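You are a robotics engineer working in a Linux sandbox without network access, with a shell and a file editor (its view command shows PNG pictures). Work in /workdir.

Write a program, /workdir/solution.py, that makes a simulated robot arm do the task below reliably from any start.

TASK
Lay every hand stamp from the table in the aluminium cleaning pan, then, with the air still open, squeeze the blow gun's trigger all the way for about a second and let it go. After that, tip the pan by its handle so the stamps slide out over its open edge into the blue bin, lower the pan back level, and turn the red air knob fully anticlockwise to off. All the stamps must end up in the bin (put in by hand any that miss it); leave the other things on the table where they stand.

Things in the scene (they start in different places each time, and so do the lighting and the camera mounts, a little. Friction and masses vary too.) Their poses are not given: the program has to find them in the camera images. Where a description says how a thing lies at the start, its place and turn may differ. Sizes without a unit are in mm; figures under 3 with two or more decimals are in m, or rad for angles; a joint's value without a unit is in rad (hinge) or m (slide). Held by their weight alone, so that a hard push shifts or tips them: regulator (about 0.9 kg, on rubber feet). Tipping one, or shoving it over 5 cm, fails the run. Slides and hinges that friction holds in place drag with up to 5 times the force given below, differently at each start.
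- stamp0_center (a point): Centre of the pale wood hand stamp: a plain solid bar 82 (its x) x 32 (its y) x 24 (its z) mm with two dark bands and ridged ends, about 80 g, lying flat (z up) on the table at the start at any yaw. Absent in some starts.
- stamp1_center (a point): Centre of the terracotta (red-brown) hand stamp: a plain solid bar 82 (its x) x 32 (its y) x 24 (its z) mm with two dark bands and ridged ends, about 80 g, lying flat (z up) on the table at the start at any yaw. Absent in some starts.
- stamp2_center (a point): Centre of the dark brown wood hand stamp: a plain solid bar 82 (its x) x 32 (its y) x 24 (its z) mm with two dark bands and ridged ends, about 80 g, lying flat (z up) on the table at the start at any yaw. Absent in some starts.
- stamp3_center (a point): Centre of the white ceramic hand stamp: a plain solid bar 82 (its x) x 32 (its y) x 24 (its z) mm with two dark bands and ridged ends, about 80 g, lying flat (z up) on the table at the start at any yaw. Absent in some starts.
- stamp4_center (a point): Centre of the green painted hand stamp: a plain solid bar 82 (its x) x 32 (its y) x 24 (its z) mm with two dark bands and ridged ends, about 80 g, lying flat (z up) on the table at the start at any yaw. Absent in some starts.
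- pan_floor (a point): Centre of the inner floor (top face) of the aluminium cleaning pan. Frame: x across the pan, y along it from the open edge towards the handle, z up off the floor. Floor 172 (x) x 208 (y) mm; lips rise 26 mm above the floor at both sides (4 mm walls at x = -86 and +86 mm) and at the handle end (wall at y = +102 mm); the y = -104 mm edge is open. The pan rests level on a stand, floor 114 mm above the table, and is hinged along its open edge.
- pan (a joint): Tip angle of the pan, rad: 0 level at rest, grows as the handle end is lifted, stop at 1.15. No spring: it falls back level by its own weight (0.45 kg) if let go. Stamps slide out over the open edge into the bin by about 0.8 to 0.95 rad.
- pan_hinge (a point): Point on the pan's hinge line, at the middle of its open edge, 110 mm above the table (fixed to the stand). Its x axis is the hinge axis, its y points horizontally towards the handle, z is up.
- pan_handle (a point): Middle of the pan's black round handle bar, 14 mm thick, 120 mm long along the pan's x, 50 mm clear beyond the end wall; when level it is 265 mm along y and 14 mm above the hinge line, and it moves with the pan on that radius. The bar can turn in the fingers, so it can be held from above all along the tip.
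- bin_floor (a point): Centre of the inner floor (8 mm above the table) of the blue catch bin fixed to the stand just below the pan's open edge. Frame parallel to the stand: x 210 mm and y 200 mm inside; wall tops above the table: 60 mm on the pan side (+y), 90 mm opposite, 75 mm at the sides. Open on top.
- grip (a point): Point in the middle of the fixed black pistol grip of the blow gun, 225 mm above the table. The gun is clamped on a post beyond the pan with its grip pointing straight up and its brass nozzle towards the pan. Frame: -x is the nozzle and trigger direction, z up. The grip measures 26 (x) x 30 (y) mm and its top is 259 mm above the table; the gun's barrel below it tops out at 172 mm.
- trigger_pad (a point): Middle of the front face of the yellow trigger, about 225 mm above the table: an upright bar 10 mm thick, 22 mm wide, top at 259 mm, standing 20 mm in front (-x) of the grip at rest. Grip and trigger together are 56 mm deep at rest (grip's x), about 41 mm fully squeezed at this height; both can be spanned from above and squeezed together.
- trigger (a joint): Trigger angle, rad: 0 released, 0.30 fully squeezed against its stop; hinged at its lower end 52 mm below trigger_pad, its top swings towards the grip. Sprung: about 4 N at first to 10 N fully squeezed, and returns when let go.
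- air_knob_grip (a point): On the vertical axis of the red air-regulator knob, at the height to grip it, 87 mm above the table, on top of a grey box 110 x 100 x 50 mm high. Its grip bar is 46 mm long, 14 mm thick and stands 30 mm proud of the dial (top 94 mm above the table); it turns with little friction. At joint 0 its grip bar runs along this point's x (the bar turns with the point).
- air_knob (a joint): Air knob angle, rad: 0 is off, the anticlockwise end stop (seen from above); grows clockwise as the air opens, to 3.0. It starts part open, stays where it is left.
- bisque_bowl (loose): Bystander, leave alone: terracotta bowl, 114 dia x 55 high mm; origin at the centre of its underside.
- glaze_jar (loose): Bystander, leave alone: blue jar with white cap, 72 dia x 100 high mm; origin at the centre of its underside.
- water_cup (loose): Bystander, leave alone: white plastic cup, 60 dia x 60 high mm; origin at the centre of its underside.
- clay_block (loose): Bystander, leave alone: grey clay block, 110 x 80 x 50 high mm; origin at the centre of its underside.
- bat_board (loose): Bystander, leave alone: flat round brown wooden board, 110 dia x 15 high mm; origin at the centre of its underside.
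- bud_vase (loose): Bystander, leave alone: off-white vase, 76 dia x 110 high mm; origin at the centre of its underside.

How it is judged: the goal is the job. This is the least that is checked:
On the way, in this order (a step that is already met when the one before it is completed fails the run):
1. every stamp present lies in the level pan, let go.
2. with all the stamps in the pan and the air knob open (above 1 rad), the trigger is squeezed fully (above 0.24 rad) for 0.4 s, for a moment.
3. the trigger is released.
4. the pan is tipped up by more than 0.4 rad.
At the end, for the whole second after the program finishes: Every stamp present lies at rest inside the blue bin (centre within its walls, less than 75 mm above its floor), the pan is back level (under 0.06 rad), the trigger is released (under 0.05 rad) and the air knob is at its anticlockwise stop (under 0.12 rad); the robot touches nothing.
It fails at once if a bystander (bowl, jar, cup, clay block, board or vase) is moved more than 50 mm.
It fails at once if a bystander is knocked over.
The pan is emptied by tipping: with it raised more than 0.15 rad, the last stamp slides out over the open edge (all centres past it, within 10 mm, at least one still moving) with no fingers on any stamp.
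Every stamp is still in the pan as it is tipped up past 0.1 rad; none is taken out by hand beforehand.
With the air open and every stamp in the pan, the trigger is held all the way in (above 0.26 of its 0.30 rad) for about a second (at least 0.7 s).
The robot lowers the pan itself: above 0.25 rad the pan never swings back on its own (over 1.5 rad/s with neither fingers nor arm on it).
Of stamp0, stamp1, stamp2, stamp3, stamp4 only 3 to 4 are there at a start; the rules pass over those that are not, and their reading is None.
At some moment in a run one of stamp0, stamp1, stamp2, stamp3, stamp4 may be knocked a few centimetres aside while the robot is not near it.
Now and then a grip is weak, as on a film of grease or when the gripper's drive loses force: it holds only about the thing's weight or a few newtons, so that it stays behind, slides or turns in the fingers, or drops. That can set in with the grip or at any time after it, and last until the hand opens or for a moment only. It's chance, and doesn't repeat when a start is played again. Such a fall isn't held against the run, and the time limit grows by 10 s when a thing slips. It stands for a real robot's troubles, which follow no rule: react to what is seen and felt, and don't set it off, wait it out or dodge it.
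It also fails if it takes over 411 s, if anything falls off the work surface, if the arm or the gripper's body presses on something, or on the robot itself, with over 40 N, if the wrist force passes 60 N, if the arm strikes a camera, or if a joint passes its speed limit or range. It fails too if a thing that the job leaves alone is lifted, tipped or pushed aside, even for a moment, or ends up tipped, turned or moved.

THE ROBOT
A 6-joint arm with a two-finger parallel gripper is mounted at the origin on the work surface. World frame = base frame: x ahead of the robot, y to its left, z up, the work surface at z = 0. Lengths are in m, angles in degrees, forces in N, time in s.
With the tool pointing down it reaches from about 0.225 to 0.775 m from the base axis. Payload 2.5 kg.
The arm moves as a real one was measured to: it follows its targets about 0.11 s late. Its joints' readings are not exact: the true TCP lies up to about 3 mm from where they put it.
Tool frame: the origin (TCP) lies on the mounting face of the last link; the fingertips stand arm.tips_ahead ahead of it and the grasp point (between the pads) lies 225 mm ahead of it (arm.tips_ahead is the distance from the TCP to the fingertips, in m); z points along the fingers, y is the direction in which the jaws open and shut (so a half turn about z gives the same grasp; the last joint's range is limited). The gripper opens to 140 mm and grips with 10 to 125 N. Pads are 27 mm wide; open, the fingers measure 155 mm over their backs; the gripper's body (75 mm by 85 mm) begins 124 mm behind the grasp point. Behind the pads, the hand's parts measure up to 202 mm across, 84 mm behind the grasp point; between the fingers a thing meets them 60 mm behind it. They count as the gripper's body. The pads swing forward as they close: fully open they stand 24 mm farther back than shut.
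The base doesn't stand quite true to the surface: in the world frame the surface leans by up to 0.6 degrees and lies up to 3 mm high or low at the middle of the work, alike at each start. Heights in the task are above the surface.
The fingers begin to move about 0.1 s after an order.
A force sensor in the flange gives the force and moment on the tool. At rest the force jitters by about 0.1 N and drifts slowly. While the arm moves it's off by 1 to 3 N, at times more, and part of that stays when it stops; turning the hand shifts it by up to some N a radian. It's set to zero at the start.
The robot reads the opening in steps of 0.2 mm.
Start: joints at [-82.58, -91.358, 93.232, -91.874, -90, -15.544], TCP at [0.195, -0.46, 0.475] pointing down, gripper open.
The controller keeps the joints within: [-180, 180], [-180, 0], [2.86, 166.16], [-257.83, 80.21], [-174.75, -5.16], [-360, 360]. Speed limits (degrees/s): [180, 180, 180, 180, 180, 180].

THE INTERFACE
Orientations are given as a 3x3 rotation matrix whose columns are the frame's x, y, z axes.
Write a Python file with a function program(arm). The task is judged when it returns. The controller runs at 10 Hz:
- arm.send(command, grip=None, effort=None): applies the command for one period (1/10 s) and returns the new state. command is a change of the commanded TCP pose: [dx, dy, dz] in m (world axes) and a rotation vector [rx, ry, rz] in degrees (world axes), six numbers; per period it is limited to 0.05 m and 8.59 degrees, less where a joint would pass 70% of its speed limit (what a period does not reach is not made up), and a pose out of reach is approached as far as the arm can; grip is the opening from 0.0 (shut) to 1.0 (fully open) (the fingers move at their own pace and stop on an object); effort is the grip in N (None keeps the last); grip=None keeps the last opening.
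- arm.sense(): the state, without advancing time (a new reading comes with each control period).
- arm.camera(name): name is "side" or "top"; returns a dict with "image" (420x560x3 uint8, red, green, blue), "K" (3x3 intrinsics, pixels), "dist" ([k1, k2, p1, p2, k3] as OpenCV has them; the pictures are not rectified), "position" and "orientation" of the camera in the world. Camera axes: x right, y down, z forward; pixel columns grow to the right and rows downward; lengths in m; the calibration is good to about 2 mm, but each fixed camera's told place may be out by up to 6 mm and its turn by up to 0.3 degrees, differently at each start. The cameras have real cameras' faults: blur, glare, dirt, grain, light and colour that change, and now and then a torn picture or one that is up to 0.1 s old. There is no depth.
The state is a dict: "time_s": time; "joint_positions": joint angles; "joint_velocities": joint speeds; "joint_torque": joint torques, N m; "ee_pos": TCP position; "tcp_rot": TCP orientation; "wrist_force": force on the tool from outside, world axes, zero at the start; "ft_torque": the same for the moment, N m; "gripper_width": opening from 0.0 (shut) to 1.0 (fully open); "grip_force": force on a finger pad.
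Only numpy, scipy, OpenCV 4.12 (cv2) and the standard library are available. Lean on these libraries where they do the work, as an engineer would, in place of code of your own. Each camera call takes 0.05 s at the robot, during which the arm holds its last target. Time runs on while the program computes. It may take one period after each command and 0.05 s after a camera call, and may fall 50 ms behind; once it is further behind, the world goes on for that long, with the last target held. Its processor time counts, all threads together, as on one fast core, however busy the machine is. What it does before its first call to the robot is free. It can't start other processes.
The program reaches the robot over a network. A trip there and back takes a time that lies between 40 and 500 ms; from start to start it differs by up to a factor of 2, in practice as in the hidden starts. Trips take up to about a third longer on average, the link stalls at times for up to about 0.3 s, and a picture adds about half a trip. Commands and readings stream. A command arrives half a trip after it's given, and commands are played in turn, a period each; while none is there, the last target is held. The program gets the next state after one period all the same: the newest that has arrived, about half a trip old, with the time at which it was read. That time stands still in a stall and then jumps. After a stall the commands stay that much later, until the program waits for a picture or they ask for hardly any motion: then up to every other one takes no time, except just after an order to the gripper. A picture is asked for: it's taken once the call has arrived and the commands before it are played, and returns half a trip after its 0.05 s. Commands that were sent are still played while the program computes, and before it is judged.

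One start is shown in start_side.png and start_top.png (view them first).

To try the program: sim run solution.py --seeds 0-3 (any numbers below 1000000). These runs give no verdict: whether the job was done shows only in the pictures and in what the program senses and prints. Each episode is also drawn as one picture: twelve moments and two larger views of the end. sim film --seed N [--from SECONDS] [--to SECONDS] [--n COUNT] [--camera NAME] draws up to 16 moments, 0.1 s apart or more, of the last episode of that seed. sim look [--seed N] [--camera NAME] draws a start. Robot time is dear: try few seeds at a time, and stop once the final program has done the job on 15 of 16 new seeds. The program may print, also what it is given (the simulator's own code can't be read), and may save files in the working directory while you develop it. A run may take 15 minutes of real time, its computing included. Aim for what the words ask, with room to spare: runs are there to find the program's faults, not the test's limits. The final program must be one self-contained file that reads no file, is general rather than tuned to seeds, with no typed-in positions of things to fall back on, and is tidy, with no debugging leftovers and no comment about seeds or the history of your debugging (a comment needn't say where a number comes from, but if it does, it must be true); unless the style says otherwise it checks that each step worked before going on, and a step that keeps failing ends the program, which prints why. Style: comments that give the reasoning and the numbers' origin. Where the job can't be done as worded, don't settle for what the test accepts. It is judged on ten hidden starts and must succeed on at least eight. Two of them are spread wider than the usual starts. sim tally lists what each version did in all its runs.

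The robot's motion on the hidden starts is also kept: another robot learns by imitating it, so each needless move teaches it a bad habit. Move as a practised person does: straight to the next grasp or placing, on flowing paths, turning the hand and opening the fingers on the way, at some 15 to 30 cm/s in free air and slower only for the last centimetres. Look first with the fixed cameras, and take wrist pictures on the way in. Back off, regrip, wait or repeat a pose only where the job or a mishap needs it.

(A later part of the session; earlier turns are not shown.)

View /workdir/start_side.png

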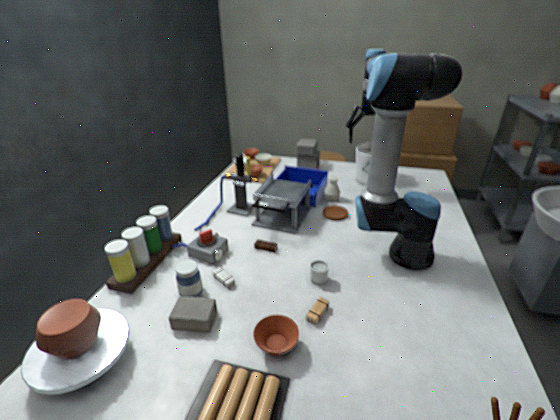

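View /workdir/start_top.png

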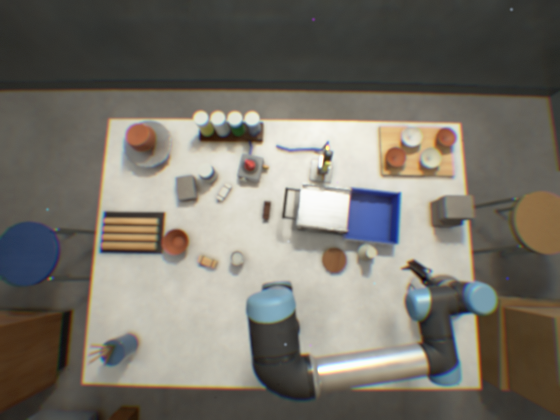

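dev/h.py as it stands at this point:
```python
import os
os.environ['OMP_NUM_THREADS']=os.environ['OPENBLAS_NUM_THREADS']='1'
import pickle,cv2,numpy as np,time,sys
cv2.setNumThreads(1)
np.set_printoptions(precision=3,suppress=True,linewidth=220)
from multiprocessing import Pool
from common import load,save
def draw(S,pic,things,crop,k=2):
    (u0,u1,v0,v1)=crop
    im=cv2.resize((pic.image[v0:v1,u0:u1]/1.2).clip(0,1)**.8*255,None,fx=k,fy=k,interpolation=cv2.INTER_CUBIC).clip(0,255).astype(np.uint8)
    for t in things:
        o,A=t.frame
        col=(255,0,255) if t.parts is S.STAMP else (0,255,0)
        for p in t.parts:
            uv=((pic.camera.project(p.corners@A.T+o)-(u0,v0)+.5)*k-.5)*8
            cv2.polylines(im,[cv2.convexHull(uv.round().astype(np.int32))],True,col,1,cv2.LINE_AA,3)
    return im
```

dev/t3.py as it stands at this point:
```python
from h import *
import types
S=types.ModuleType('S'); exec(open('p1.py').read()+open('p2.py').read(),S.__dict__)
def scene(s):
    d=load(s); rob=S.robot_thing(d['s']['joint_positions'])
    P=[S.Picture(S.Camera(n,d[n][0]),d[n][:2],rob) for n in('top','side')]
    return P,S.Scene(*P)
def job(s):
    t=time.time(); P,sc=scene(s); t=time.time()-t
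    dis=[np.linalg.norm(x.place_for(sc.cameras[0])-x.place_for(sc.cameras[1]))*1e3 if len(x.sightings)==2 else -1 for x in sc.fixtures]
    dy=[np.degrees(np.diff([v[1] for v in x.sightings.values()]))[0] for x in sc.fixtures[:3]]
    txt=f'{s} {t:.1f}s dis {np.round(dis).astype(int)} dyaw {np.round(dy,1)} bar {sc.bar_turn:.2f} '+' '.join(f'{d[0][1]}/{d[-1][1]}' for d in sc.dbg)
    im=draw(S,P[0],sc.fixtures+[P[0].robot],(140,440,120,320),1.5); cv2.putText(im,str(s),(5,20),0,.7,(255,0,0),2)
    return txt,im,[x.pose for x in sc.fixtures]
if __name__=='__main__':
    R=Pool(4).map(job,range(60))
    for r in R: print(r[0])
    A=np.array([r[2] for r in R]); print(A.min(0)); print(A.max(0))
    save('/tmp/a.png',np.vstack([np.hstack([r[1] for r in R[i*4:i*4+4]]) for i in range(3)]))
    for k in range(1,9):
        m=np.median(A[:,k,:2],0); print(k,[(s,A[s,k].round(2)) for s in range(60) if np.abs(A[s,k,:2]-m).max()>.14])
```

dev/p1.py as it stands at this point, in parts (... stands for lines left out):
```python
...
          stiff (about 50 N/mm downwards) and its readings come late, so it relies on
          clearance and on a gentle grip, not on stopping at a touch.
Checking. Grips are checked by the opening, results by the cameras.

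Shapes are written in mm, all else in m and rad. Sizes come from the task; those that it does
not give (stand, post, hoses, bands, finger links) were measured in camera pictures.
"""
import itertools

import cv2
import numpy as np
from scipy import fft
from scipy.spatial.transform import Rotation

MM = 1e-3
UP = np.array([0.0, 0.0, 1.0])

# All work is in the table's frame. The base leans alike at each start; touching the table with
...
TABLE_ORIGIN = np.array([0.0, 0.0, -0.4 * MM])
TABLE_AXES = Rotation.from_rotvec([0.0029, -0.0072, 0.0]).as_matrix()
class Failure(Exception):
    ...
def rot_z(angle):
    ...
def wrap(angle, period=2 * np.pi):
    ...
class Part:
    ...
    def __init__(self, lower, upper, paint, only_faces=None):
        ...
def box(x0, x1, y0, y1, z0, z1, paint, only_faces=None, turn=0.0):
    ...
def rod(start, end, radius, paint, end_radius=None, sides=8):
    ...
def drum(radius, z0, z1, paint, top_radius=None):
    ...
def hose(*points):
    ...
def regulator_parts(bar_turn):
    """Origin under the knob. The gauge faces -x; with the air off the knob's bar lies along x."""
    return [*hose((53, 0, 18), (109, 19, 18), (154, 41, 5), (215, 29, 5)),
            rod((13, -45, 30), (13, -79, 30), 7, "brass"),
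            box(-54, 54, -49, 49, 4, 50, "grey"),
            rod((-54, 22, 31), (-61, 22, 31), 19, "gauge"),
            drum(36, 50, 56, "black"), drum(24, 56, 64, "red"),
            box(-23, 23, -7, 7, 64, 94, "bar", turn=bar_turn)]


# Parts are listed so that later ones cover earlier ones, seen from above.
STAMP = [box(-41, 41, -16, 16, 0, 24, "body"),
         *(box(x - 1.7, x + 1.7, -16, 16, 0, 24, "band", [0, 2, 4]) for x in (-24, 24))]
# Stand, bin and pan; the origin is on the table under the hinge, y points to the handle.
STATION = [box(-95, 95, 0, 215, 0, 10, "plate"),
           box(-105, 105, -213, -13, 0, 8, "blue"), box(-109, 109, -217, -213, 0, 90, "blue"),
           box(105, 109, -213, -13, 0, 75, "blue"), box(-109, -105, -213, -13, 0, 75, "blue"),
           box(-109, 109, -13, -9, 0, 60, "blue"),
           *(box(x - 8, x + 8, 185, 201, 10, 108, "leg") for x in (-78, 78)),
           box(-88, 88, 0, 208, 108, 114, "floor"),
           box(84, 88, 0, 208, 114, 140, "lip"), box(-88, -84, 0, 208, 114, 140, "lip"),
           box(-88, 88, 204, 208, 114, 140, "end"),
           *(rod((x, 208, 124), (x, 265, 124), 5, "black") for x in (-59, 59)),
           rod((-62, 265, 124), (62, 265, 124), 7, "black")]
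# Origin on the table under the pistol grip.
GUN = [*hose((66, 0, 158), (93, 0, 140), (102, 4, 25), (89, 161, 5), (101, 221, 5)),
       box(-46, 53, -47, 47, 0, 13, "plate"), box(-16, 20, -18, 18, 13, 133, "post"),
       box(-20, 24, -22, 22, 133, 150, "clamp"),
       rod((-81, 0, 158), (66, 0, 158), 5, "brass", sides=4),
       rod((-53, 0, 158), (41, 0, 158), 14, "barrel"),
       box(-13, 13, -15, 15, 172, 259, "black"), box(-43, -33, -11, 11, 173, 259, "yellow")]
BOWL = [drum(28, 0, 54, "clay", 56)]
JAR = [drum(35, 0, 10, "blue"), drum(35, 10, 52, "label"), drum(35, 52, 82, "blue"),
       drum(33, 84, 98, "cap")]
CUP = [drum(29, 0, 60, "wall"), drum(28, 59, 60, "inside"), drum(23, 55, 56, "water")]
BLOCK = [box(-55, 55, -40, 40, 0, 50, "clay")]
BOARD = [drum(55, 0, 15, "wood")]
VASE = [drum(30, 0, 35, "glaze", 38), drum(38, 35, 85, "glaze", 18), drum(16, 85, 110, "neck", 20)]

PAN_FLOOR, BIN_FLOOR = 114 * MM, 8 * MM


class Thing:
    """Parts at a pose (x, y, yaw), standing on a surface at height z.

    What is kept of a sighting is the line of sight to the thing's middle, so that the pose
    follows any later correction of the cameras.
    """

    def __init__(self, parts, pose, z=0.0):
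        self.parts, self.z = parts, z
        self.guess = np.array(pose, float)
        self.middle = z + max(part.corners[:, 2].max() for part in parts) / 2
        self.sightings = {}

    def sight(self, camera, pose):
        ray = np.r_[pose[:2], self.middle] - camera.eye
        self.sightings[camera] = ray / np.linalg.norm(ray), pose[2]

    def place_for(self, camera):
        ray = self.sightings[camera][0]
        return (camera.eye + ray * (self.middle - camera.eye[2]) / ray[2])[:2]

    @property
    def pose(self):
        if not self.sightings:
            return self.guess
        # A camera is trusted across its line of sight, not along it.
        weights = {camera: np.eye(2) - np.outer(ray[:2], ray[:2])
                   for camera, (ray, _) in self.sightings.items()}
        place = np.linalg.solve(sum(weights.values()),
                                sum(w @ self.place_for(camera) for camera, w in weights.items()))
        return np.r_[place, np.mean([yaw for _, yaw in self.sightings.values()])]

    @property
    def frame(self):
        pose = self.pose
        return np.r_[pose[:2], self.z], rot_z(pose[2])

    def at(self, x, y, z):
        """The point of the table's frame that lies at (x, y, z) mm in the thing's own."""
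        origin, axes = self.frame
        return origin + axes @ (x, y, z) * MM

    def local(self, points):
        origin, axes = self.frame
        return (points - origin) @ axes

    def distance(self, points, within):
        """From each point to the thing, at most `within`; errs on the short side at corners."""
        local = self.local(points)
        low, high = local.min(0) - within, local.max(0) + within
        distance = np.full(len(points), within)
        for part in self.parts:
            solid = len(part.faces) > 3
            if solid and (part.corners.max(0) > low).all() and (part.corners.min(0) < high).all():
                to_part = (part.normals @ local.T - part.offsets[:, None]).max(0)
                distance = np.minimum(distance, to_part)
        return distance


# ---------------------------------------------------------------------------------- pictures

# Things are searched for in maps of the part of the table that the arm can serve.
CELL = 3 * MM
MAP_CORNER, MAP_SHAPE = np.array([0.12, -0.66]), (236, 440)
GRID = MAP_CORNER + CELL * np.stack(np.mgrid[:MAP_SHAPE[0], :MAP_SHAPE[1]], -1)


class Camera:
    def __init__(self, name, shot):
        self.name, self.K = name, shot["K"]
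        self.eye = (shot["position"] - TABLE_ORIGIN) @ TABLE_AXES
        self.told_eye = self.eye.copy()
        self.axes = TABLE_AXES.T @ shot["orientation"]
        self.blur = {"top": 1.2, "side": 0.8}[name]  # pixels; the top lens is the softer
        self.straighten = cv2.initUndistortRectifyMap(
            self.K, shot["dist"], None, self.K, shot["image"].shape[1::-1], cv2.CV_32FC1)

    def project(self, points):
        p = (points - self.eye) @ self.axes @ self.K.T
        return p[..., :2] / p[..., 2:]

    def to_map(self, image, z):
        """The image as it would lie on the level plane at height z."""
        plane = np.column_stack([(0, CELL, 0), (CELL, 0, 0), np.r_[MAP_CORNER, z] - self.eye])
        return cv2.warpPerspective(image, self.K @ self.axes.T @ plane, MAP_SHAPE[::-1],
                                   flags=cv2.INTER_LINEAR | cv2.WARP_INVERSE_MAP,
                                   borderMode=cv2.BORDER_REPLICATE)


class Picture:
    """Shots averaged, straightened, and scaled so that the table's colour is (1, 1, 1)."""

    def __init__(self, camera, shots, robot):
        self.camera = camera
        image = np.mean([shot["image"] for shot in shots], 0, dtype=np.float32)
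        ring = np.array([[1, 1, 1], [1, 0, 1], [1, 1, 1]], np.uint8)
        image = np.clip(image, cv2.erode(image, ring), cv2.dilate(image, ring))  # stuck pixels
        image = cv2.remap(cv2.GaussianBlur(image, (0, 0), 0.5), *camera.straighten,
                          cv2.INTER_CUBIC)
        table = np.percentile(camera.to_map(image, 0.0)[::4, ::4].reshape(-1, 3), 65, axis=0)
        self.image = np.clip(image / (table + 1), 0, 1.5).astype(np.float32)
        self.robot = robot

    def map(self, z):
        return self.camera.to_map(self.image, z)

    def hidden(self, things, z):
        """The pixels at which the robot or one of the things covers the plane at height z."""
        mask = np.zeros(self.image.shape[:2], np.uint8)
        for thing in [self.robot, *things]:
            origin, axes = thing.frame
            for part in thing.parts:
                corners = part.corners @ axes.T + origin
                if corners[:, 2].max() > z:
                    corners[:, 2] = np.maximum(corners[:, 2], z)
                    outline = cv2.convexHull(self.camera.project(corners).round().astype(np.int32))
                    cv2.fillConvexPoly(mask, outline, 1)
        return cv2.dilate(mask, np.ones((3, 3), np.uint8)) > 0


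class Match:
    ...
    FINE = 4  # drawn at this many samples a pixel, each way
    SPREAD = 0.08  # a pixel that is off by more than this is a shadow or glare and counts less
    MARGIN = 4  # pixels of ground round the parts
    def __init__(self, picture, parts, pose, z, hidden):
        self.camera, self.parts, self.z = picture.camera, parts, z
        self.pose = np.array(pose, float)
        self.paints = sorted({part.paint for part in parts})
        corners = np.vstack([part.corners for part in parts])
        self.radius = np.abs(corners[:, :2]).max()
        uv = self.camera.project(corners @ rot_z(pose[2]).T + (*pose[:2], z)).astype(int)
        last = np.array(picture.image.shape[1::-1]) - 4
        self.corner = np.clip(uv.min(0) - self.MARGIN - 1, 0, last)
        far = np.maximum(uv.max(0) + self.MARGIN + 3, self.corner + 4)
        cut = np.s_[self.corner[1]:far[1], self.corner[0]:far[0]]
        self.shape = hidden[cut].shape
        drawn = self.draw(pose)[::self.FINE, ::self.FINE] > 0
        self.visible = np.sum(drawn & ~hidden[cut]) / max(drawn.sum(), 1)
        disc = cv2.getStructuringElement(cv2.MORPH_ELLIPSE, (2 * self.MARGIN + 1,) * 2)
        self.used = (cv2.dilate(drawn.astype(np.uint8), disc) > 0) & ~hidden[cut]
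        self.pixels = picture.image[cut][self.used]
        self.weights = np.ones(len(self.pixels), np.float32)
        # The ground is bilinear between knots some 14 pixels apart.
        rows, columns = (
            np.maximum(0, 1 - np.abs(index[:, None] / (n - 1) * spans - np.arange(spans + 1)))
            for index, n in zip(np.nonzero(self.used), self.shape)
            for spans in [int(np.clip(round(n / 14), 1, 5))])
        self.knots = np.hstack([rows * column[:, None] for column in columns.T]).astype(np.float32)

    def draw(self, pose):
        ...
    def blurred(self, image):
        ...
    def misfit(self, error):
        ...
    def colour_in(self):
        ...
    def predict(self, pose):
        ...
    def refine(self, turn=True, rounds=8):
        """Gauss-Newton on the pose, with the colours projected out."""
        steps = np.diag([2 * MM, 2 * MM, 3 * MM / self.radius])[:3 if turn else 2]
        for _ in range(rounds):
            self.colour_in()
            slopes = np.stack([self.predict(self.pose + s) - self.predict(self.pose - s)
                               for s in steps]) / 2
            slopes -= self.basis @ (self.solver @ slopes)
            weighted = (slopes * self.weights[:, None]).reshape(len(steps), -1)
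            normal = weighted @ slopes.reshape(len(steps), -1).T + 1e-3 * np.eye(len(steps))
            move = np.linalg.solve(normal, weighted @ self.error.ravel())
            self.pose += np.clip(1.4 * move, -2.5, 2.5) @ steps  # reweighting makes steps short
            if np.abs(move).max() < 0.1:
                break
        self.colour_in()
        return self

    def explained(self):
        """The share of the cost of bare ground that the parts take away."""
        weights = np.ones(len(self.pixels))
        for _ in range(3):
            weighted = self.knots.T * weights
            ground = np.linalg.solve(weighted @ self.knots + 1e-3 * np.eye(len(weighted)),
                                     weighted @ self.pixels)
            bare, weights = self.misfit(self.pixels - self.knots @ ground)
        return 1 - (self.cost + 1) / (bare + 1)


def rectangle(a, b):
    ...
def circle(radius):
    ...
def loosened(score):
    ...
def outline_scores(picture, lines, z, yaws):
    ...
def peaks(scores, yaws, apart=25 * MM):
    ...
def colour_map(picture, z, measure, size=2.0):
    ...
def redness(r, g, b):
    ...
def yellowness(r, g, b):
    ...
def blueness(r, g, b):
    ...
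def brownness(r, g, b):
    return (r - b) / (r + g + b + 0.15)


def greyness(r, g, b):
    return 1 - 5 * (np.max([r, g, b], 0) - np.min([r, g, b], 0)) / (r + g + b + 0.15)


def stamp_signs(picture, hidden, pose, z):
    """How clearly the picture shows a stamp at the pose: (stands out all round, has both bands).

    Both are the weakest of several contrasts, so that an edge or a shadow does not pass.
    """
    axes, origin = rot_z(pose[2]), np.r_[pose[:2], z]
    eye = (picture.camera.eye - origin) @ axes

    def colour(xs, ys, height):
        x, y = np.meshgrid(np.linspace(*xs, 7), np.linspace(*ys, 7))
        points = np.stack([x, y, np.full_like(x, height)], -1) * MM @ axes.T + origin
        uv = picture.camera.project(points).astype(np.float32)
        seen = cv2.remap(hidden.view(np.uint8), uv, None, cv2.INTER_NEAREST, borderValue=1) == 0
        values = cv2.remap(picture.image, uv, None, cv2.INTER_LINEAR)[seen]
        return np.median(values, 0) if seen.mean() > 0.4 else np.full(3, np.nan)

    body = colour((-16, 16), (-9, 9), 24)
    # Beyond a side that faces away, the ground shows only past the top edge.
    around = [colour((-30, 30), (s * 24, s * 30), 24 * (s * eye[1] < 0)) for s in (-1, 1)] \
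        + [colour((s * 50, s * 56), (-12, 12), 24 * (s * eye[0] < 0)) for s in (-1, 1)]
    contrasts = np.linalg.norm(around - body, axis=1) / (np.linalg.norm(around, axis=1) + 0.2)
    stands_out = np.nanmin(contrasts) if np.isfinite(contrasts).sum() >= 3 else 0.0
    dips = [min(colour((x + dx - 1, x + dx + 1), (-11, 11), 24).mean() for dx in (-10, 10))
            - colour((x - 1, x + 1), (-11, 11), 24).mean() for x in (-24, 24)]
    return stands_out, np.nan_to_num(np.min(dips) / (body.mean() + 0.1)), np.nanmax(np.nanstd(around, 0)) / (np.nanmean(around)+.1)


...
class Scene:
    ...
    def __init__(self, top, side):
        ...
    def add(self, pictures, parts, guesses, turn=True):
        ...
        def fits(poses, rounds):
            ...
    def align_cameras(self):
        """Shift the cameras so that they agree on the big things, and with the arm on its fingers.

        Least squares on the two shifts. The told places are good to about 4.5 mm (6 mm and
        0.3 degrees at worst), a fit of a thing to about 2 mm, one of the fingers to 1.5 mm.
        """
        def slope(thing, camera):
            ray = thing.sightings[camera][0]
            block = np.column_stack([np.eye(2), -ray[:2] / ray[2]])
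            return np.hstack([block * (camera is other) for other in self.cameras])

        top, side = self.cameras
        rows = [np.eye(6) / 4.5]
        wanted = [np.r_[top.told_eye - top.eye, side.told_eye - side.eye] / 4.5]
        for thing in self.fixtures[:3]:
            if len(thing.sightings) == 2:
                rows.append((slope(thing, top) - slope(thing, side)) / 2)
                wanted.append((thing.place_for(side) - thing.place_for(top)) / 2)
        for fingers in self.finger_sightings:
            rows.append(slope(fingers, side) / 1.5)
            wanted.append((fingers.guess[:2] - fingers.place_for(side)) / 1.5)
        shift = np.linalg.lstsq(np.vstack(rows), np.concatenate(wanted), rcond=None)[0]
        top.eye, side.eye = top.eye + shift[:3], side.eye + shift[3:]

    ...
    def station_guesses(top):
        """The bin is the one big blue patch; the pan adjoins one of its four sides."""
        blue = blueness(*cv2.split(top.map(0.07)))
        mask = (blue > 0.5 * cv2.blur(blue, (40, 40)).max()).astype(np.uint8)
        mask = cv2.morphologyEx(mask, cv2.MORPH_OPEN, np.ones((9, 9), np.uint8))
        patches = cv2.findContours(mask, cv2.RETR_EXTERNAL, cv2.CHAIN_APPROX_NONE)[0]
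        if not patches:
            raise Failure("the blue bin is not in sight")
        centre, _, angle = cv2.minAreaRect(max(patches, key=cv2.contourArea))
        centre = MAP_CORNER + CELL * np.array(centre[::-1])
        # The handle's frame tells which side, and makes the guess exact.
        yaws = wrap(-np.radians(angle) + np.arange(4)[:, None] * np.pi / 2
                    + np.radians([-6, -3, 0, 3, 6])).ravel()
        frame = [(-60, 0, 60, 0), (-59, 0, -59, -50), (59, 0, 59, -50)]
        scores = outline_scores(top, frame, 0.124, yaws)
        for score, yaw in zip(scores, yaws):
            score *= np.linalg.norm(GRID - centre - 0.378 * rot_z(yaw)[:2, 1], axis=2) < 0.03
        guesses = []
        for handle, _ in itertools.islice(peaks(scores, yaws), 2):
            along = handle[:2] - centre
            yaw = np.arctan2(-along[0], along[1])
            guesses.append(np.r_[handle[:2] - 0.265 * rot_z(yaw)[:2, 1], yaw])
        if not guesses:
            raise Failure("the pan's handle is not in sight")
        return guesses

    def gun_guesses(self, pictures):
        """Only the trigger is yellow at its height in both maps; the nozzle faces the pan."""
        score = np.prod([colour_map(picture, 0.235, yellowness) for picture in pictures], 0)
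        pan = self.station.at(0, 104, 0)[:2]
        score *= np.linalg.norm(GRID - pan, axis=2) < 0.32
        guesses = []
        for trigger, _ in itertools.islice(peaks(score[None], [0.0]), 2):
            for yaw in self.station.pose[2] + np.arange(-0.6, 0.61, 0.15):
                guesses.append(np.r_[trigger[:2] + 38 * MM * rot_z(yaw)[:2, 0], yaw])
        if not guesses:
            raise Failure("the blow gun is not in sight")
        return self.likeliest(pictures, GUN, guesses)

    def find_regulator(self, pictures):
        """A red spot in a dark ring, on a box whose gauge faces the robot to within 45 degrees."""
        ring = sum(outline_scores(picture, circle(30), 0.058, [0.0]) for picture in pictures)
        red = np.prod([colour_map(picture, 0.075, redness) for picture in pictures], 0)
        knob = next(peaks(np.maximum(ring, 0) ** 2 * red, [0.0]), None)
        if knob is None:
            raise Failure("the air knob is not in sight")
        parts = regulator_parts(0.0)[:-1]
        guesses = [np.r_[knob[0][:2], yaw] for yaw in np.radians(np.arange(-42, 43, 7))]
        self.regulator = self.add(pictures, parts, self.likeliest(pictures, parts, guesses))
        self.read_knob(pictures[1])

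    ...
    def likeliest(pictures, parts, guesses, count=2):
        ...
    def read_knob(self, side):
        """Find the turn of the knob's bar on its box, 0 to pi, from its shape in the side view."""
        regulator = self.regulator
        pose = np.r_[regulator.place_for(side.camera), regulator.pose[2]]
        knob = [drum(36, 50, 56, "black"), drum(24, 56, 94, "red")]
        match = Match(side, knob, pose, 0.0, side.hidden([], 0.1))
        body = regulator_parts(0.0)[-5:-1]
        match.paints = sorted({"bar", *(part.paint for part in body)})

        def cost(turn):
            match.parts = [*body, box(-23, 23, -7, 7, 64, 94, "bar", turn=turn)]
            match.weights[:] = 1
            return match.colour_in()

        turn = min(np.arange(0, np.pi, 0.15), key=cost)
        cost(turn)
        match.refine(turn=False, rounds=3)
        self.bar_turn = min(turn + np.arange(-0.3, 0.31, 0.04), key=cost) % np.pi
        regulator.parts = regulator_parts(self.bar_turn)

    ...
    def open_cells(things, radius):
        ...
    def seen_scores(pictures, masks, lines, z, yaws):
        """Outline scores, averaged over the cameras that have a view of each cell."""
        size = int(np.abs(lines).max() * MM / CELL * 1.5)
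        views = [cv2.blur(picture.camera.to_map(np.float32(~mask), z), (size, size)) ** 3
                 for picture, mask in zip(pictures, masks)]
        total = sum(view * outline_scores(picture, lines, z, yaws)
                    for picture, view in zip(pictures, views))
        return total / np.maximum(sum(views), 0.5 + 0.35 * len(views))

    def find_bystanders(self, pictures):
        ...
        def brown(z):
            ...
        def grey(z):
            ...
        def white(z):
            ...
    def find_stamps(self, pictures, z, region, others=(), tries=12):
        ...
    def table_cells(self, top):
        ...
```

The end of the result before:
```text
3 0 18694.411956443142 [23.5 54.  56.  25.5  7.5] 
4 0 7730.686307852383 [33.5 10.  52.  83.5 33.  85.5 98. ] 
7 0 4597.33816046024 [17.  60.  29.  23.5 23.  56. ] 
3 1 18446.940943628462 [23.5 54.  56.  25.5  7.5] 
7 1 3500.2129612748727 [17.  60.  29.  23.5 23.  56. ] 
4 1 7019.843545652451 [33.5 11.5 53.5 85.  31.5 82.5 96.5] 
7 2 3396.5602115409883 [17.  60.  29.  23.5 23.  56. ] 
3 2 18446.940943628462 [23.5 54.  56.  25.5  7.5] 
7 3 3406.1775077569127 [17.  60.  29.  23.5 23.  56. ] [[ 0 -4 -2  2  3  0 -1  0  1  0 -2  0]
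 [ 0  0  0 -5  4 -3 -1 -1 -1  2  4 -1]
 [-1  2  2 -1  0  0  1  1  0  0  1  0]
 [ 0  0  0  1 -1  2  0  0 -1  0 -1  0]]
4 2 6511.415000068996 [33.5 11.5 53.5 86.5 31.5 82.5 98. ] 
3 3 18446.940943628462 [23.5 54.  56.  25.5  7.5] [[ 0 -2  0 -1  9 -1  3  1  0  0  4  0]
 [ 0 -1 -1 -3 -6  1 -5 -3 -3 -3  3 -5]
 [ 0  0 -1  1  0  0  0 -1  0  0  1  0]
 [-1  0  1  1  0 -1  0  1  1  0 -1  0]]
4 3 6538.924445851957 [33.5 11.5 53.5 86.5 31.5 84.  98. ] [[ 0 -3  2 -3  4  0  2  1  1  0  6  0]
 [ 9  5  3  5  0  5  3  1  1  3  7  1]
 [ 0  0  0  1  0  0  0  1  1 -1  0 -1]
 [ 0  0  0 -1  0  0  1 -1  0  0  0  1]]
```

```bash
cd /workdir/dev; python3 - <<'E'
s=open('p1.py').read()
s=s[:s.index('def stamp_signs')]
s=s.replace('''BOWL = [drum(28, 0, 54, "clay", 56)]
JAR = [drum(35, 0, 10, "blue"), drum(35, 10, 52, "label"), drum(35, 52, 82, "blue"),
       drum(33, 84, 98, "cap")]
CUP = [drum(29, 0, 60, "wall"), drum(28, 59, 60, "inside"), drum(23, 55, 56, "water")]
''','''BOWL = [drum(24, 0, 54, "clay", 56), drum(25, 7, 8, "bottom")]
JAR = [drum(34, 0, 11, "blue"), drum(34, 11, 53, "label"), drum(34, 53, 86, "blue"),
       drum(32, 84, 98, "cap")]
CUP = [drum(18, 0, 60, "wall", 29), drum(26, 59, 60, "inside"), drum(23, 55, 56, "water")]
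''')
s=s.replace('''PAN_FLOOR, BIN_FLOOR = 114 * MM, 8 * MM
''','''PAN_FLOOR, BIN_FLOOR = 114 * MM, 8 * MM

# A hand pose is (x, y, z, yaw, tilt): the grasp point, the turn about the vertical and the lean
# about the jaws' direction, which stays level. The hand's frame has y along the jaws and z
# towards the wrist.
GRASP_AHEAD = 225 * MM
TOOL_FLIP = np.diag([1.0, -1.0, -1.0])


def hand_axes(pose):
    return Rotation.from_euler("ZY", np.asarray(pose)[..., 3:]).as_matrix()


def backed_off(pose, distance):
    return np.r_[pose[:3] + distance * hand_axes(pose)[:, 2], pose[3:]]


def tip_reach(opening):
    """From the grasp point to the fingertips: 18.9 mm shut, 24 mm less when fully open.

    The pads swing on links 100 mm long that start 2.8 degrees inwards.
    """
    return (18.9 + 100 * (np.sqrt(1 - (opening / 0.2 - 0.049) ** 2) - 0.9988)) * MM


def hand_blocks(opening):
    """The hand as (lower ring, upper ring) blocks in mm; the first two are the bare pads."""
    half, tip = opening / 2 / MM, -tip_reach(opening) / MM

    def ring(x, y0, y1, z):
        return np.array([(-x, y0, z), (x, y0, z), (x, y1, z), (-x, y1, z)])

    pad = ring(13.5, half, half + 7.5, tip), ring(13.5, half, half + 7.5, tip + 42)
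    finger = ring(14, half, half + 11, tip + 42), ring(18, half, half + 14, tip + 62)
    links = ring(18, half, half + 37, tip + 62), ring(18, 10, 70, 150)
    mirrored = [(lower * (1, side, 1), upper * (1, side, 1))
                for lower, upper in (pad, finger, links) for side in (1, -1)]
    return mirrored + [tuple(drum(44, 118, 225, "hand").corners.reshape(2, -1, 3) / MM)]


def hand_things(pose, opening):
    """The pads, and the rest of the hand, as things."""
    axes = hand_axes(pose)
    parts = [Part(lower @ axes.T, upper @ axes.T, "hand") for lower, upper in hand_blocks(opening)]
    return [Thing(some, (*pose[:2], 0.0), pose[2]) for some in (parts[:2], parts[2:])]


def skin(blocks, spacing=10.0):
    """Points (m) on the sides of the blocks, close enough that no bar or lip slips between."""
    points = []
    for lower, upper in blocks:
        for t in np.linspace(0, 1, int(np.linalg.norm(upper - lower, axis=1).max() / spacing) + 2):
            ring = lower + t * (upper - lower)
            for a, b in zip(ring, np.roll(ring, 1, 0)):
                count = int(np.linalg.norm(b - a) / spacing / 1.5) + 1
                points.append(a + np.arange(count)[:, None] / count * (b - a))
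    return np.vstack(points) * MM


@functools.cache
def hand_cloud(opening):
    """Points on the hand, and a ring that takes in the wrist's housings at any turn."""
    t = np.linspace(0, 2 * np.pi, 36, endpoint=False)
    wrist = np.column_stack([150 * np.cos(t), 150 * np.sin(t), np.full_like(t, 275)]) * MM
    return np.vstack([skin(hand_blocks(opening)[:6]), skin(hand_blocks(opening)[6:], 20), wrist])


def arm_thing(joints):
    """The arm's links as thick rods, to tell what it hides. The lengths are those of a UR5e."""
    links = zip(np.radians(joints), (162.5, 0, 0, 133.3, 99.7, 99.6), (0, -425, -392.2, 0, 0, 0),
                (90, 0, 0, 90, -90, 0))
    origin, axes, frames = np.zeros(3), rot_z(np.pi), []
    for angle, along, across, twist in links:
        axes = axes @ rot_z(angle)
        origin = origin + axes @ (across, 0, along)
        axes = axes @ Rotation.from_euler("x", twist, degrees=True).as_matrix()
        frames.append((origin, axes[:, 2]))
    (shoulder, out), (elbow, _), (wrist1, _), (wrist2, down), (wrist3, ahead), (tcp, _) = frames
    rods = [((0, 0, 0), shoulder, 85), (shoulder - 70 * out, shoulder + 215 * out, 75),
            (shoulder + 138 * out, elbow + 138 * out, 60),
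            (elbow - 60 * out, elbow + 215 * out, 70), (elbow, wrist1, 52),
            (wrist1 - 65 * out, wrist2, 52), (wrist2 - 65 * down, wrist3, 52),
            (wrist3 - 65 * ahead, tcp, 52)]
    return Thing([rod(a, b, radius, "arm") for a, b, radius in rods], (0, 0, 0))


def elbow_angle(poses):
    """Roughly the elbow's bend at the hand poses, from the same lengths; 0 is out of reach."""
    wrist = poses[..., :3] + (GRASP_AHEAD + 0.0996) * hand_axes(poses)[..., 2]
    out = np.sqrt(np.maximum(np.sum(wrist[..., :2] ** 2, -1) - 0.1333 ** 2, 0)) - 0.0997
    span = out ** 2 + (wrist[..., 2] - 0.1625) ** 2
    return np.arccos(np.clip((span - 0.425 ** 2 - 0.3922 ** 2) / (2 * 0.425 * 0.3922), -1, 1))
''').replace('import itertools\n','import functools\nimport itertools\nfrom typing import NamedTuple\n')
s=s.replace('''        self.parts, self.z = parts, z
        self.guess = np.array(pose, float)
        self.middle = z + max(part.corners[:, 2].max() for part in parts) / 2
        self.sightings = {}

    def sight(self, camera, pose):
        ray = np.r_[pose[:2], self.middle] - camera.eye
        self.sightings[camera] = ray / np.linalg.norm(ray), pose[2]
''','''        self.parts, self.z = parts, z
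        self.solids = parts  # what the hand keeps clear of
        self.guess = np.array(pose, float)
        self.middle = z + np.mean([part.corners[:, 2].mean() for part in parts])
        self.sightings = {}

    def sight(self, match):
        ray = np.r_[match.pose[:2], self.middle] - match.camera.eye
        self.sightings[match.camera] = ray / np.linalg.norm(ray), match.pose[2], match.yaw_weight
''')
a=s.index('        # A camera is trusted across'); b=s.index('    @property\n    def frame')
s=s[:a]+'''        # A camera is trusted across its line of sight, not along it, and by its sharpness.
        weights = {camera: (np.eye(2) - np.outer(ray[:2], ray[:2])) / camera.blur ** 2
                   for camera, (ray, _, _) in self.sightings.items()}
        place = np.linalg.solve(sum(weights.values()),
                                sum(w @ self.place_for(camera) for camera, w in weights.items()))
        _, yaws, yaw_weights = zip(*self.sightings.values())
        return np.r_[place, np.average(yaws, weights=yaw_weights)]

'''+s[b:]
a=s.index('    def distance(self'); b=s.index('# ------',a)
s=s[:a]+'''    def distance(self, points, within):
        """From each point to the thing, at most `within`; errs on the short side at corners."""
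        distance = np.full(len(points), within)
        local = self.local(points)
        corners = np.vstack([solid.corners for solid in self.solids])
        near = np.flatnonzero(((local > corners.min(0) - within)
                               & (local < corners.max(0) + within)).all(1))
        local = local[near].T
        for solid in self.solids:
            if len(solid.faces) > 3:  # not merely painted on
                to_solid = (solid.normals @ local - solid.offsets[:, None]).max(0)
                distance[near] = np.minimum(distance[near], to_solid)
        return distance


'''+s[b:]
s=s.replace('''    def __init__(self, camera, shots, robot):
        self.camera = camera
''','''    def __init__(self, camera, shots, robot):
        self.camera, self.robot = camera, robot
''').replace("        self.robot = robot\n","").replace("for thing in [self.robot, *things]:","for thing in [*self.robot, *things]:")
s=s.replace('''    def hidden(self, things, z):
        """The pixels at which the robot or one of the things covers the plane at height z."""
        mask = np.zeros(self.image.shape[:2], np.uint8)
        for thing in [*self.robot, *things]:''','''    def hidden(self, things, z):
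        """The pixels at which the robot or one of the things covers the plane at height z."""
        return self.covered([*self.robot, *things], z)

    def covered(self, things, z):
        mask = np.zeros(self.image.shape[:2], np.uint8)
        for thing in things:''')
s=s.replace('''        self.pose = np.array(pose, float)
        self.paints''','''        self.pose, self.yaw_weight = np.array(pose, float), 1e-6
        self.paints''')
s=s.replace('''            if np.abs(move).max() < 0.1:''','''            self.yaw_weight = 1 / np.linalg.inv(normal)[-1, -1]
            if np.abs(move).max() < 0.1:''')
s=s.replace('''    def explained(self):
        """The share of the cost of bare ground that the parts take away."""
''','''    def gain(self):
        """How much the parts take off the cost of bare ground."""
''').replace('''        return 1 - (self.cost + 1) / (bare + 1)
''','''        return bare - self.cost

    def explained(self):
        """The gain as a share of the cost of bare ground."""
        gain = self.gain()
        return gain / (gain + self.cost + 1)
''')
open('a.py','w').write(s)
E
cat > b.py <<'E'
def stamp_likeness(picture, hidden, match):
    """Log-odds that the matched pose holds a stamp, going by this picture alone.

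    A coloured stamp stands out from plain ground on all four sides; the white one shows by its
    two bands. Each sign is the weakest of several contrasts, so that edges and shadows fail it.
    The weights are a logistic fit to the candidates in pictures of 60 starts.
    """
    axes, origin = rot_z(match.pose[2]), np.r_[match.pose[:2], match.z]
    eye = (picture.camera.eye - origin) @ axes
    grid = np.stack(np.meshgrid(*[np.linspace(-1, 1, 7)] * 2, [0]), -1)[:, :, 0]

    def colour(centre, half_x, half_y):
        points = (centre + grid * (half_x, half_y, 0)) * MM @ axes.T + origin
        uv = picture.camera.project(points).astype(np.float32)
        seen = cv2.remap(hidden.view(np.uint8), uv, None, cv2.INTER_NEAREST, borderValue=1) == 0
        values = cv2.remap(picture.image, uv, None, cv2.INTER_LINEAR)[seen]
        return np.median(values, 0) if seen.mean() > 0.4 else np.full(3, np.nan)

    body = colour((0, 0, 24), 16, 9)
    # Beyond a side that faces away, the ground shows only past the top edge.
    around = np.array([colour((0, 27 * s, 24 * (s * eye[1] < 0)), 30, 3) for s in (-1, 1)]
                      + [colour((53 * s, 0, 24 * (s * eye[0] < 0)), 3, 12) for s in (-1, 1)])
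    around = around[np.isfinite(around[:, 0])]
    stands_out, unevenness = 0.0, 0.15
    if len(around) >= 3:
        contrasts = np.linalg.norm(around - body, axis=1) / (np.linalg.norm(around, axis=1) + 0.2)
        stands_out, unevenness = contrasts.min(), around.std(0).max() / (around.mean() + 0.1)
    dips = [min(colour((x + dx, 0, 24), 1, 11).mean() for dx in (-9, 9))
            - colour((x, 0, 24), 1, 11).mean() for x in (-24, 24)]
    signs = np.nan_to_num([stands_out, np.min(dips) / (body.mean() + 0.1), unevenness])
    signs = np.clip(signs, (0, -0.03, 0), (0.3, 0.1, 0.4))
    return 12 * match.explained() + signs @ (11, 40, -13) - 5.5


# ------------------------------------------------------------------------------------- scene

def open_cells(things, radius):
    """Map cells that are more than `radius` from where any of the things stands."""
    taken = np.zeros(MAP_SHAPE, np.uint8)
    for thing in things:
        origin, axes = thing.frame
        for part in thing.parts:
            if part.paint != "hose" and part.corners[:, 2].min() < 0.1:
                cells = ((part.corners @ axes.T + origin)[:, :2] - MAP_CORNER) / CELL
                cv2.fillConvexPoly(taken, cv2.convexHull(cells[:, ::-1].astype(np.int32)), 1)
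    return cv2.distanceTransform(1 - taken, cv2.DIST_L2, 3) > radius / CELL


def cells_near(place, radius):
    return np.linalg.norm(GRID - place[:2], axis=2) < radius


def seen_scores(pictures, masks, lines, z, yaws):
    """Outline scores, averaged over the cameras that have a view of each cell."""
    size = int(np.abs(lines).max() * MM / CELL * 1.5)
    views = [cv2.blur(picture.camera.to_map(np.float32(~mask), z), (size, size)) ** 3
             for picture, mask in zip(pictures, masks)]
    total = sum(view * outline_scores(picture, lines, z, yaws)
                for picture, view in zip(pictures, views))
    return total / np.maximum(sum(views), 0.5 + 0.35 * len(views))


def likeliest(pictures, masks, parts, guesses, z=0.0):
    """The guesses, ordered by how much the parts gain at them as they are."""
    return sorted(guesses, key=lambda guess: -sum(
        Match(picture, parts, guess, z, mask).refine(rounds=0).gain()
        for picture, mask in zip(pictures, masks)))


def whiteness(pictures, z):
    """Grey and no darker than the surroundings, which rules out round shadows: 0.3 to 1."""
    light = [picture.map(z).mean(2) for picture in pictures]
    ratio = np.min([cv2.blur(m, (9, 9)) / (cv2.blur(m, (41, 41)) + 0.01) for m in light], 0)
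    grey = colour_map(pictures[0], z, greyness, 4) / 0.7
    return np.clip(np.minimum(grey, (loosened(ratio) - 0.75) / 0.2), 0.3, 1)


class Scene:
    """Where the things other than stamps are, and the means to find stamps among them."""

    def __init__(self, top, side):
        pictures = top, side
        self.cameras = top.camera, side.camera
        self.fixtures, self.finger_sightings, self.vase = [], [], None
        self.station = self.add(pictures, STATION, self.station_guesses(top))
        self.align_cameras()
        self.gun = self.add(pictures, GUN, self.gun_guesses(pictures))
        body = regulator_parts(0.0)[:-1]
        self.regulator = self.add(pictures, body, self.regulator_guesses(pictures, body))
        self.align_cameras()
        self.find_bystanders(pictures)
        self.read_knob(side)

    def add(self, pictures, parts, guesses, turn=True):
        """Fit the parts from each guess and keep the fit that gains most as a fixture."""
        masks = [picture.hidden([], 0.0) for picture in pictures]

        def fits(poses, rounds):
            return [Match(picture, parts, pose, 0.0, mask).refine(turn, rounds)
                    for picture, pose, mask in zip(pictures, poses, masks)]

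        rough = max((fits([guess] * len(pictures), 3) for guess in guesses),
                    key=lambda matches: sum(match.gain() for match in matches))
        thing = Thing(parts, rough[0].pose)
        for match in fits([match.pose for match in rough], 8):
            if match.visible > 0.7:
                thing.sight(match)
        self.fixtures.append(thing)
        return thing

    def align_cameras(self):
        """Shift the cameras so that they agree on the big things, and with the arm on its fingers.

        Least squares on the two shifts. The told places are good to about 4.5 mm (6 mm and
        0.3 degrees at worst), a fit of a thing to about 2 mm, one of the fingers to 1.5 mm.
        """
        def slope(thing, camera):
            ray = thing.sightings[camera][0]
            block = np.column_stack([np.eye(2), -ray[:2] / ray[2]])
            return np.hstack([block * (camera is other) for other in self.cameras])

        top, side = self.cameras
        rows = [np.eye(6) / 4.5]
        wanted = [np.r_[top.told_eye - top.eye, side.told_eye - side.eye] / 4.5]
        for thing in self.fixtures[:3]:  # station, gun and regulator
            if len(thing.sightings) == 2:
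                rows.append((slope(thing, top) - slope(thing, side)) / 2)
                wanted.append((thing.place_for(side) - thing.place_for(top)) / 2)
        for pads in self.finger_sightings:
            rows.append(slope(pads, side) / 1.5)
            wanted.append((pads.guess[:2] - pads.place_for(side)) / 1.5)
        shift = np.linalg.lstsq(np.vstack(rows), np.concatenate(wanted), rcond=None)[0]
        top.eye, side.eye = top.eye + shift[:3], side.eye + shift[3:]

    def sight_fingers(self, side):
        """Correct the cameras by where the side one sees the black pads against the table."""
        pads, *rest = side.robot
        hidden = side.covered(rest, 0.0) | side.covered(self.fixtures, pads.z - 0.03)
        match = Match(side, pads.parts, pads.guess, pads.z, hidden).refine(turn=False, rounds=5)
        if match.visible < 0.25:
            return
        match = Match(side, pads.parts, match.pose, pads.z, hidden).refine(turn=False)
        dark = match.colours["hand"].mean() < 0.7 * match.colours["ground"].mean()
        plausible = 8 * MM if len(self.finger_sightings) > 1 else 25 * MM
        if dark and match.explained() > 0.3 \
                and np.linalg.norm(match.pose[:2] - pads.guess[:2]) < plausible:
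            pads.sight(match)
            self.finger_sightings.append(pads)
            self.align_cameras()

    @staticmethod
    def station_guesses(top):
        """The bin is the one big blue patch; the pan adjoins one of its four sides."""
        blue = blueness(*cv2.split(top.map(0.07)))
        mask = (blue > 0.5 * cv2.blur(blue, (40, 40)).max()).astype(np.uint8)
        mask = cv2.morphologyEx(mask, cv2.MORPH_OPEN, np.ones((9, 9), np.uint8))
        patches = cv2.findContours(mask, cv2.RETR_EXTERNAL, cv2.CHAIN_APPROX_NONE)[0]
        if not patches:
            raise Failure("the blue bin is not in sight")
        centre, _, angle = cv2.minAreaRect(max(patches, key=cv2.contourArea))
        centre = MAP_CORNER + CELL * np.array(centre[::-1])
        # The handle's black frame, 378 mm from the bin's centre, tells which side.
        yaws = wrap(-np.radians(angle) + np.arange(4)[:, None] * np.pi / 2
                    + np.radians([-6, -3, 0, 3, 6])).ravel()
        frame = [(-60, 0, 60, 0), (-59, 0, -59, -50), (59, 0, 59, -50)]
        scores = outline_scores(top, frame, 0.124, yaws)
        for score, yaw in zip(scores, yaws):
            score *= cells_near(centre + 0.378 * rot_z(yaw)[:2, 1], 0.035)
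        guesses = []
        for handle, _ in itertools.islice(peaks(scores, yaws), 2):
            along = handle[:2] - centre
            yaw = np.arctan2(-along[0], along[1])
            guesses.append(np.r_[handle[:2] - 0.265 * rot_z(yaw)[:2, 1], yaw])
        if not guesses:
            raise Failure("the pan's handle is not in sight")
        return guesses

    def gun_guesses(self, pictures):
        """Only the trigger is yellow at its height in both maps; the nozzle faces the pan."""
        score = np.prod([colour_map(picture, 0.235, yellowness) for picture in pictures], 0)
        score *= cells_near(self.station.at(0, 104, 0), 0.32)
        guesses = [np.r_[trigger[:2] + 38 * MM * rot_z(yaw)[:2, 0], yaw]
                   for trigger, _ in itertools.islice(peaks(score[None], [0.0]), 2)
                   for yaw in self.station.pose[2] + np.arange(-0.7, 0.71, 0.1)]
        if not guesses:
            raise Failure("the blow gun is not in sight")
        return likeliest(pictures, [p.hidden([], 0.0) for p in pictures], GUN, guesses)[:3]

    @staticmethod
    def regulator_guesses(pictures, parts):
        """A red spot in a dark ring, on a box whose gauge faces the robot within 45 degrees."""
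        ring = sum(outline_scores(picture, circle(30), 0.058, [0.0]) for picture in pictures)
        red = np.prod([colour_map(picture, 0.075, redness) for picture in pictures], 0)
        knob = next(peaks(np.maximum(ring, 0) ** 2 * red, [0.0]), None)
        if knob is None:
            raise Failure("the air knob is not in sight")
        # The blue hose leaves the box at the back and is a long lever for its yaw.
        blue = sum(colour_map(picture, 0.012, blueness, 1) for picture in pictures)
        line = np.vstack([np.linspace((65, 4, 0), (154, 41, 0), 12),
                          np.linspace((154, 41, 0), (200, 32, 0), 6)]) * MM

        def blue_along_hose(guess):
            cells = ((line @ rot_z(guess[2]).T)[:, :2] + guess[:2] - MAP_CORNER) / CELL
            return np.sqrt(ndimage.map_coordinates(blue, cells.T, order=1)).sum()

        guesses = [np.r_[knob[0][:2], yaw] for yaw in np.radians(np.arange(-45, 46, 2.5))]
        masks = [picture.hidden([], 0.0) for picture in pictures]
        return [max(guesses, key=blue_along_hose),
                likeliest(pictures, masks, parts, guesses[::3])[0]]

    def read_knob(self, side):
        """Find the turn of the knob's bar on its box, 0 to pi, from its shape in the side view."""
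        regulator = self.regulator
        sweep = [drum(36, 50, 56, "black"), drum(24, 56, 94, "red")]
        match = Match(side, sweep, regulator.pose, 0.0, side.hidden([], 0.1))
        match.paints = sorted({part.paint for part in regulator_parts(0.0)})

        def cost(turn):
            match.parts = regulator_parts(turn)[-5:]
            match.weights[:] = 1
            return match.colour_in()

        turn = min(np.arange(0, np.pi, 0.2), key=cost)
        cost(turn)
        match.refine(turn=False, rounds=3)
        self.bar_turn = min(turn + np.arange(-0.3, 0.31, 0.05), key=cost) % np.pi
        regulator.parts = regulator.solids = regulator_parts(self.bar_turn)

    def find_bystander(self, pictures, parts, solid, colour, outlines, least):
        """The best free place for the outlines, (lines, height), where the colour is right.

        It is left out if its score is under `least`, half of what the real one earns.
        """
        turn = parts is BLOCK
        yaws = np.radians(np.arange(0, 180, 12)) if turn else [0.0]
        masks = [picture.hidden(self.fixtures, outlines[0][1] * MM) for picture in pictures]
        scores = np.mean([seen_scores(pictures, masks, lines, z * MM, yaws)
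                          for lines, z in outlines], 0)
        scores *= np.clip(colour, 0, 1) * open_cells(self.fixtures, 0.03)
        # Things that stand beyond the arm's reach are not ours to mind.
        scores *= cells_near(np.zeros(2), 0.86) & (GRID[..., 1] > self.station.at(0, -217, 0)[1] - 0.05)
        best, thing = least, None
        for guess, score in itertools.islice(peaks(scores, yaws), 4):
            if 1.6 * score > best:
                score *= sum(Match(picture, parts, guess, 0.0, mask).refine(turn, 2).explained()
                             for picture, mask in zip(pictures, masks))
                if score > best:
                    best, thing = score, guess
        self.dbg.append(round(float(best), 2))
        if thing is not None:
            thing = self.add(pictures, parts, [thing], turn)
            thing.solids = [solid]
        return thing

    def find_bystanders(self, pictures):
        top, side = pictures
        self.dbg = []
        self.find_bystander(pictures, BOWL, drum(57, 0, 55, "bowl"),
                            colour_map(top, 0.055, brownness, 4) / 0.12, [(circle(56), 55)], 0.3)
        # The jar's white cap hardly shows, but its blue band faces the side camera.
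        towards = side.camera.eye[:2] - GRID
        facing = GRID + 35 * MM * towards / np.linalg.norm(towards, axis=2, keepdims=True)
        cells = ((facing - MAP_CORNER) / CELL).transpose(2, 0, 1)
        band, label = (ndimage.map_coordinates(colour_map(side, z, blueness, 4), cells, order=0)
                       for z in (0.067, 0.03))
        band *= side.camera.to_map(np.uint8(side.covered([self.station], 0.0)), 0.067) == 0
        self.find_bystander(pictures, JAR, drum(36, 0, 100, "jar"),
                            np.clip((band - label) / 0.04, 0.6, whiteness(pictures, 0.1) + 0.3),
                            [(circle(32), 98), (circle(34), 84), (circle(34), 53), (circle(34), 5)],
                            0.13)
        self.find_bystander(pictures, BLOCK, BLOCK[0], colour_map(top, 0.05, greyness, 4) / 0.7,
                            [(rectangle(54, 39), 50)], 0.25)
        self.find_bystander(pictures, BOARD, BOARD[0], colour_map(top, 0.015, brownness, 4) / 0.12,
                            [(circle(55), 15)], 0.2)
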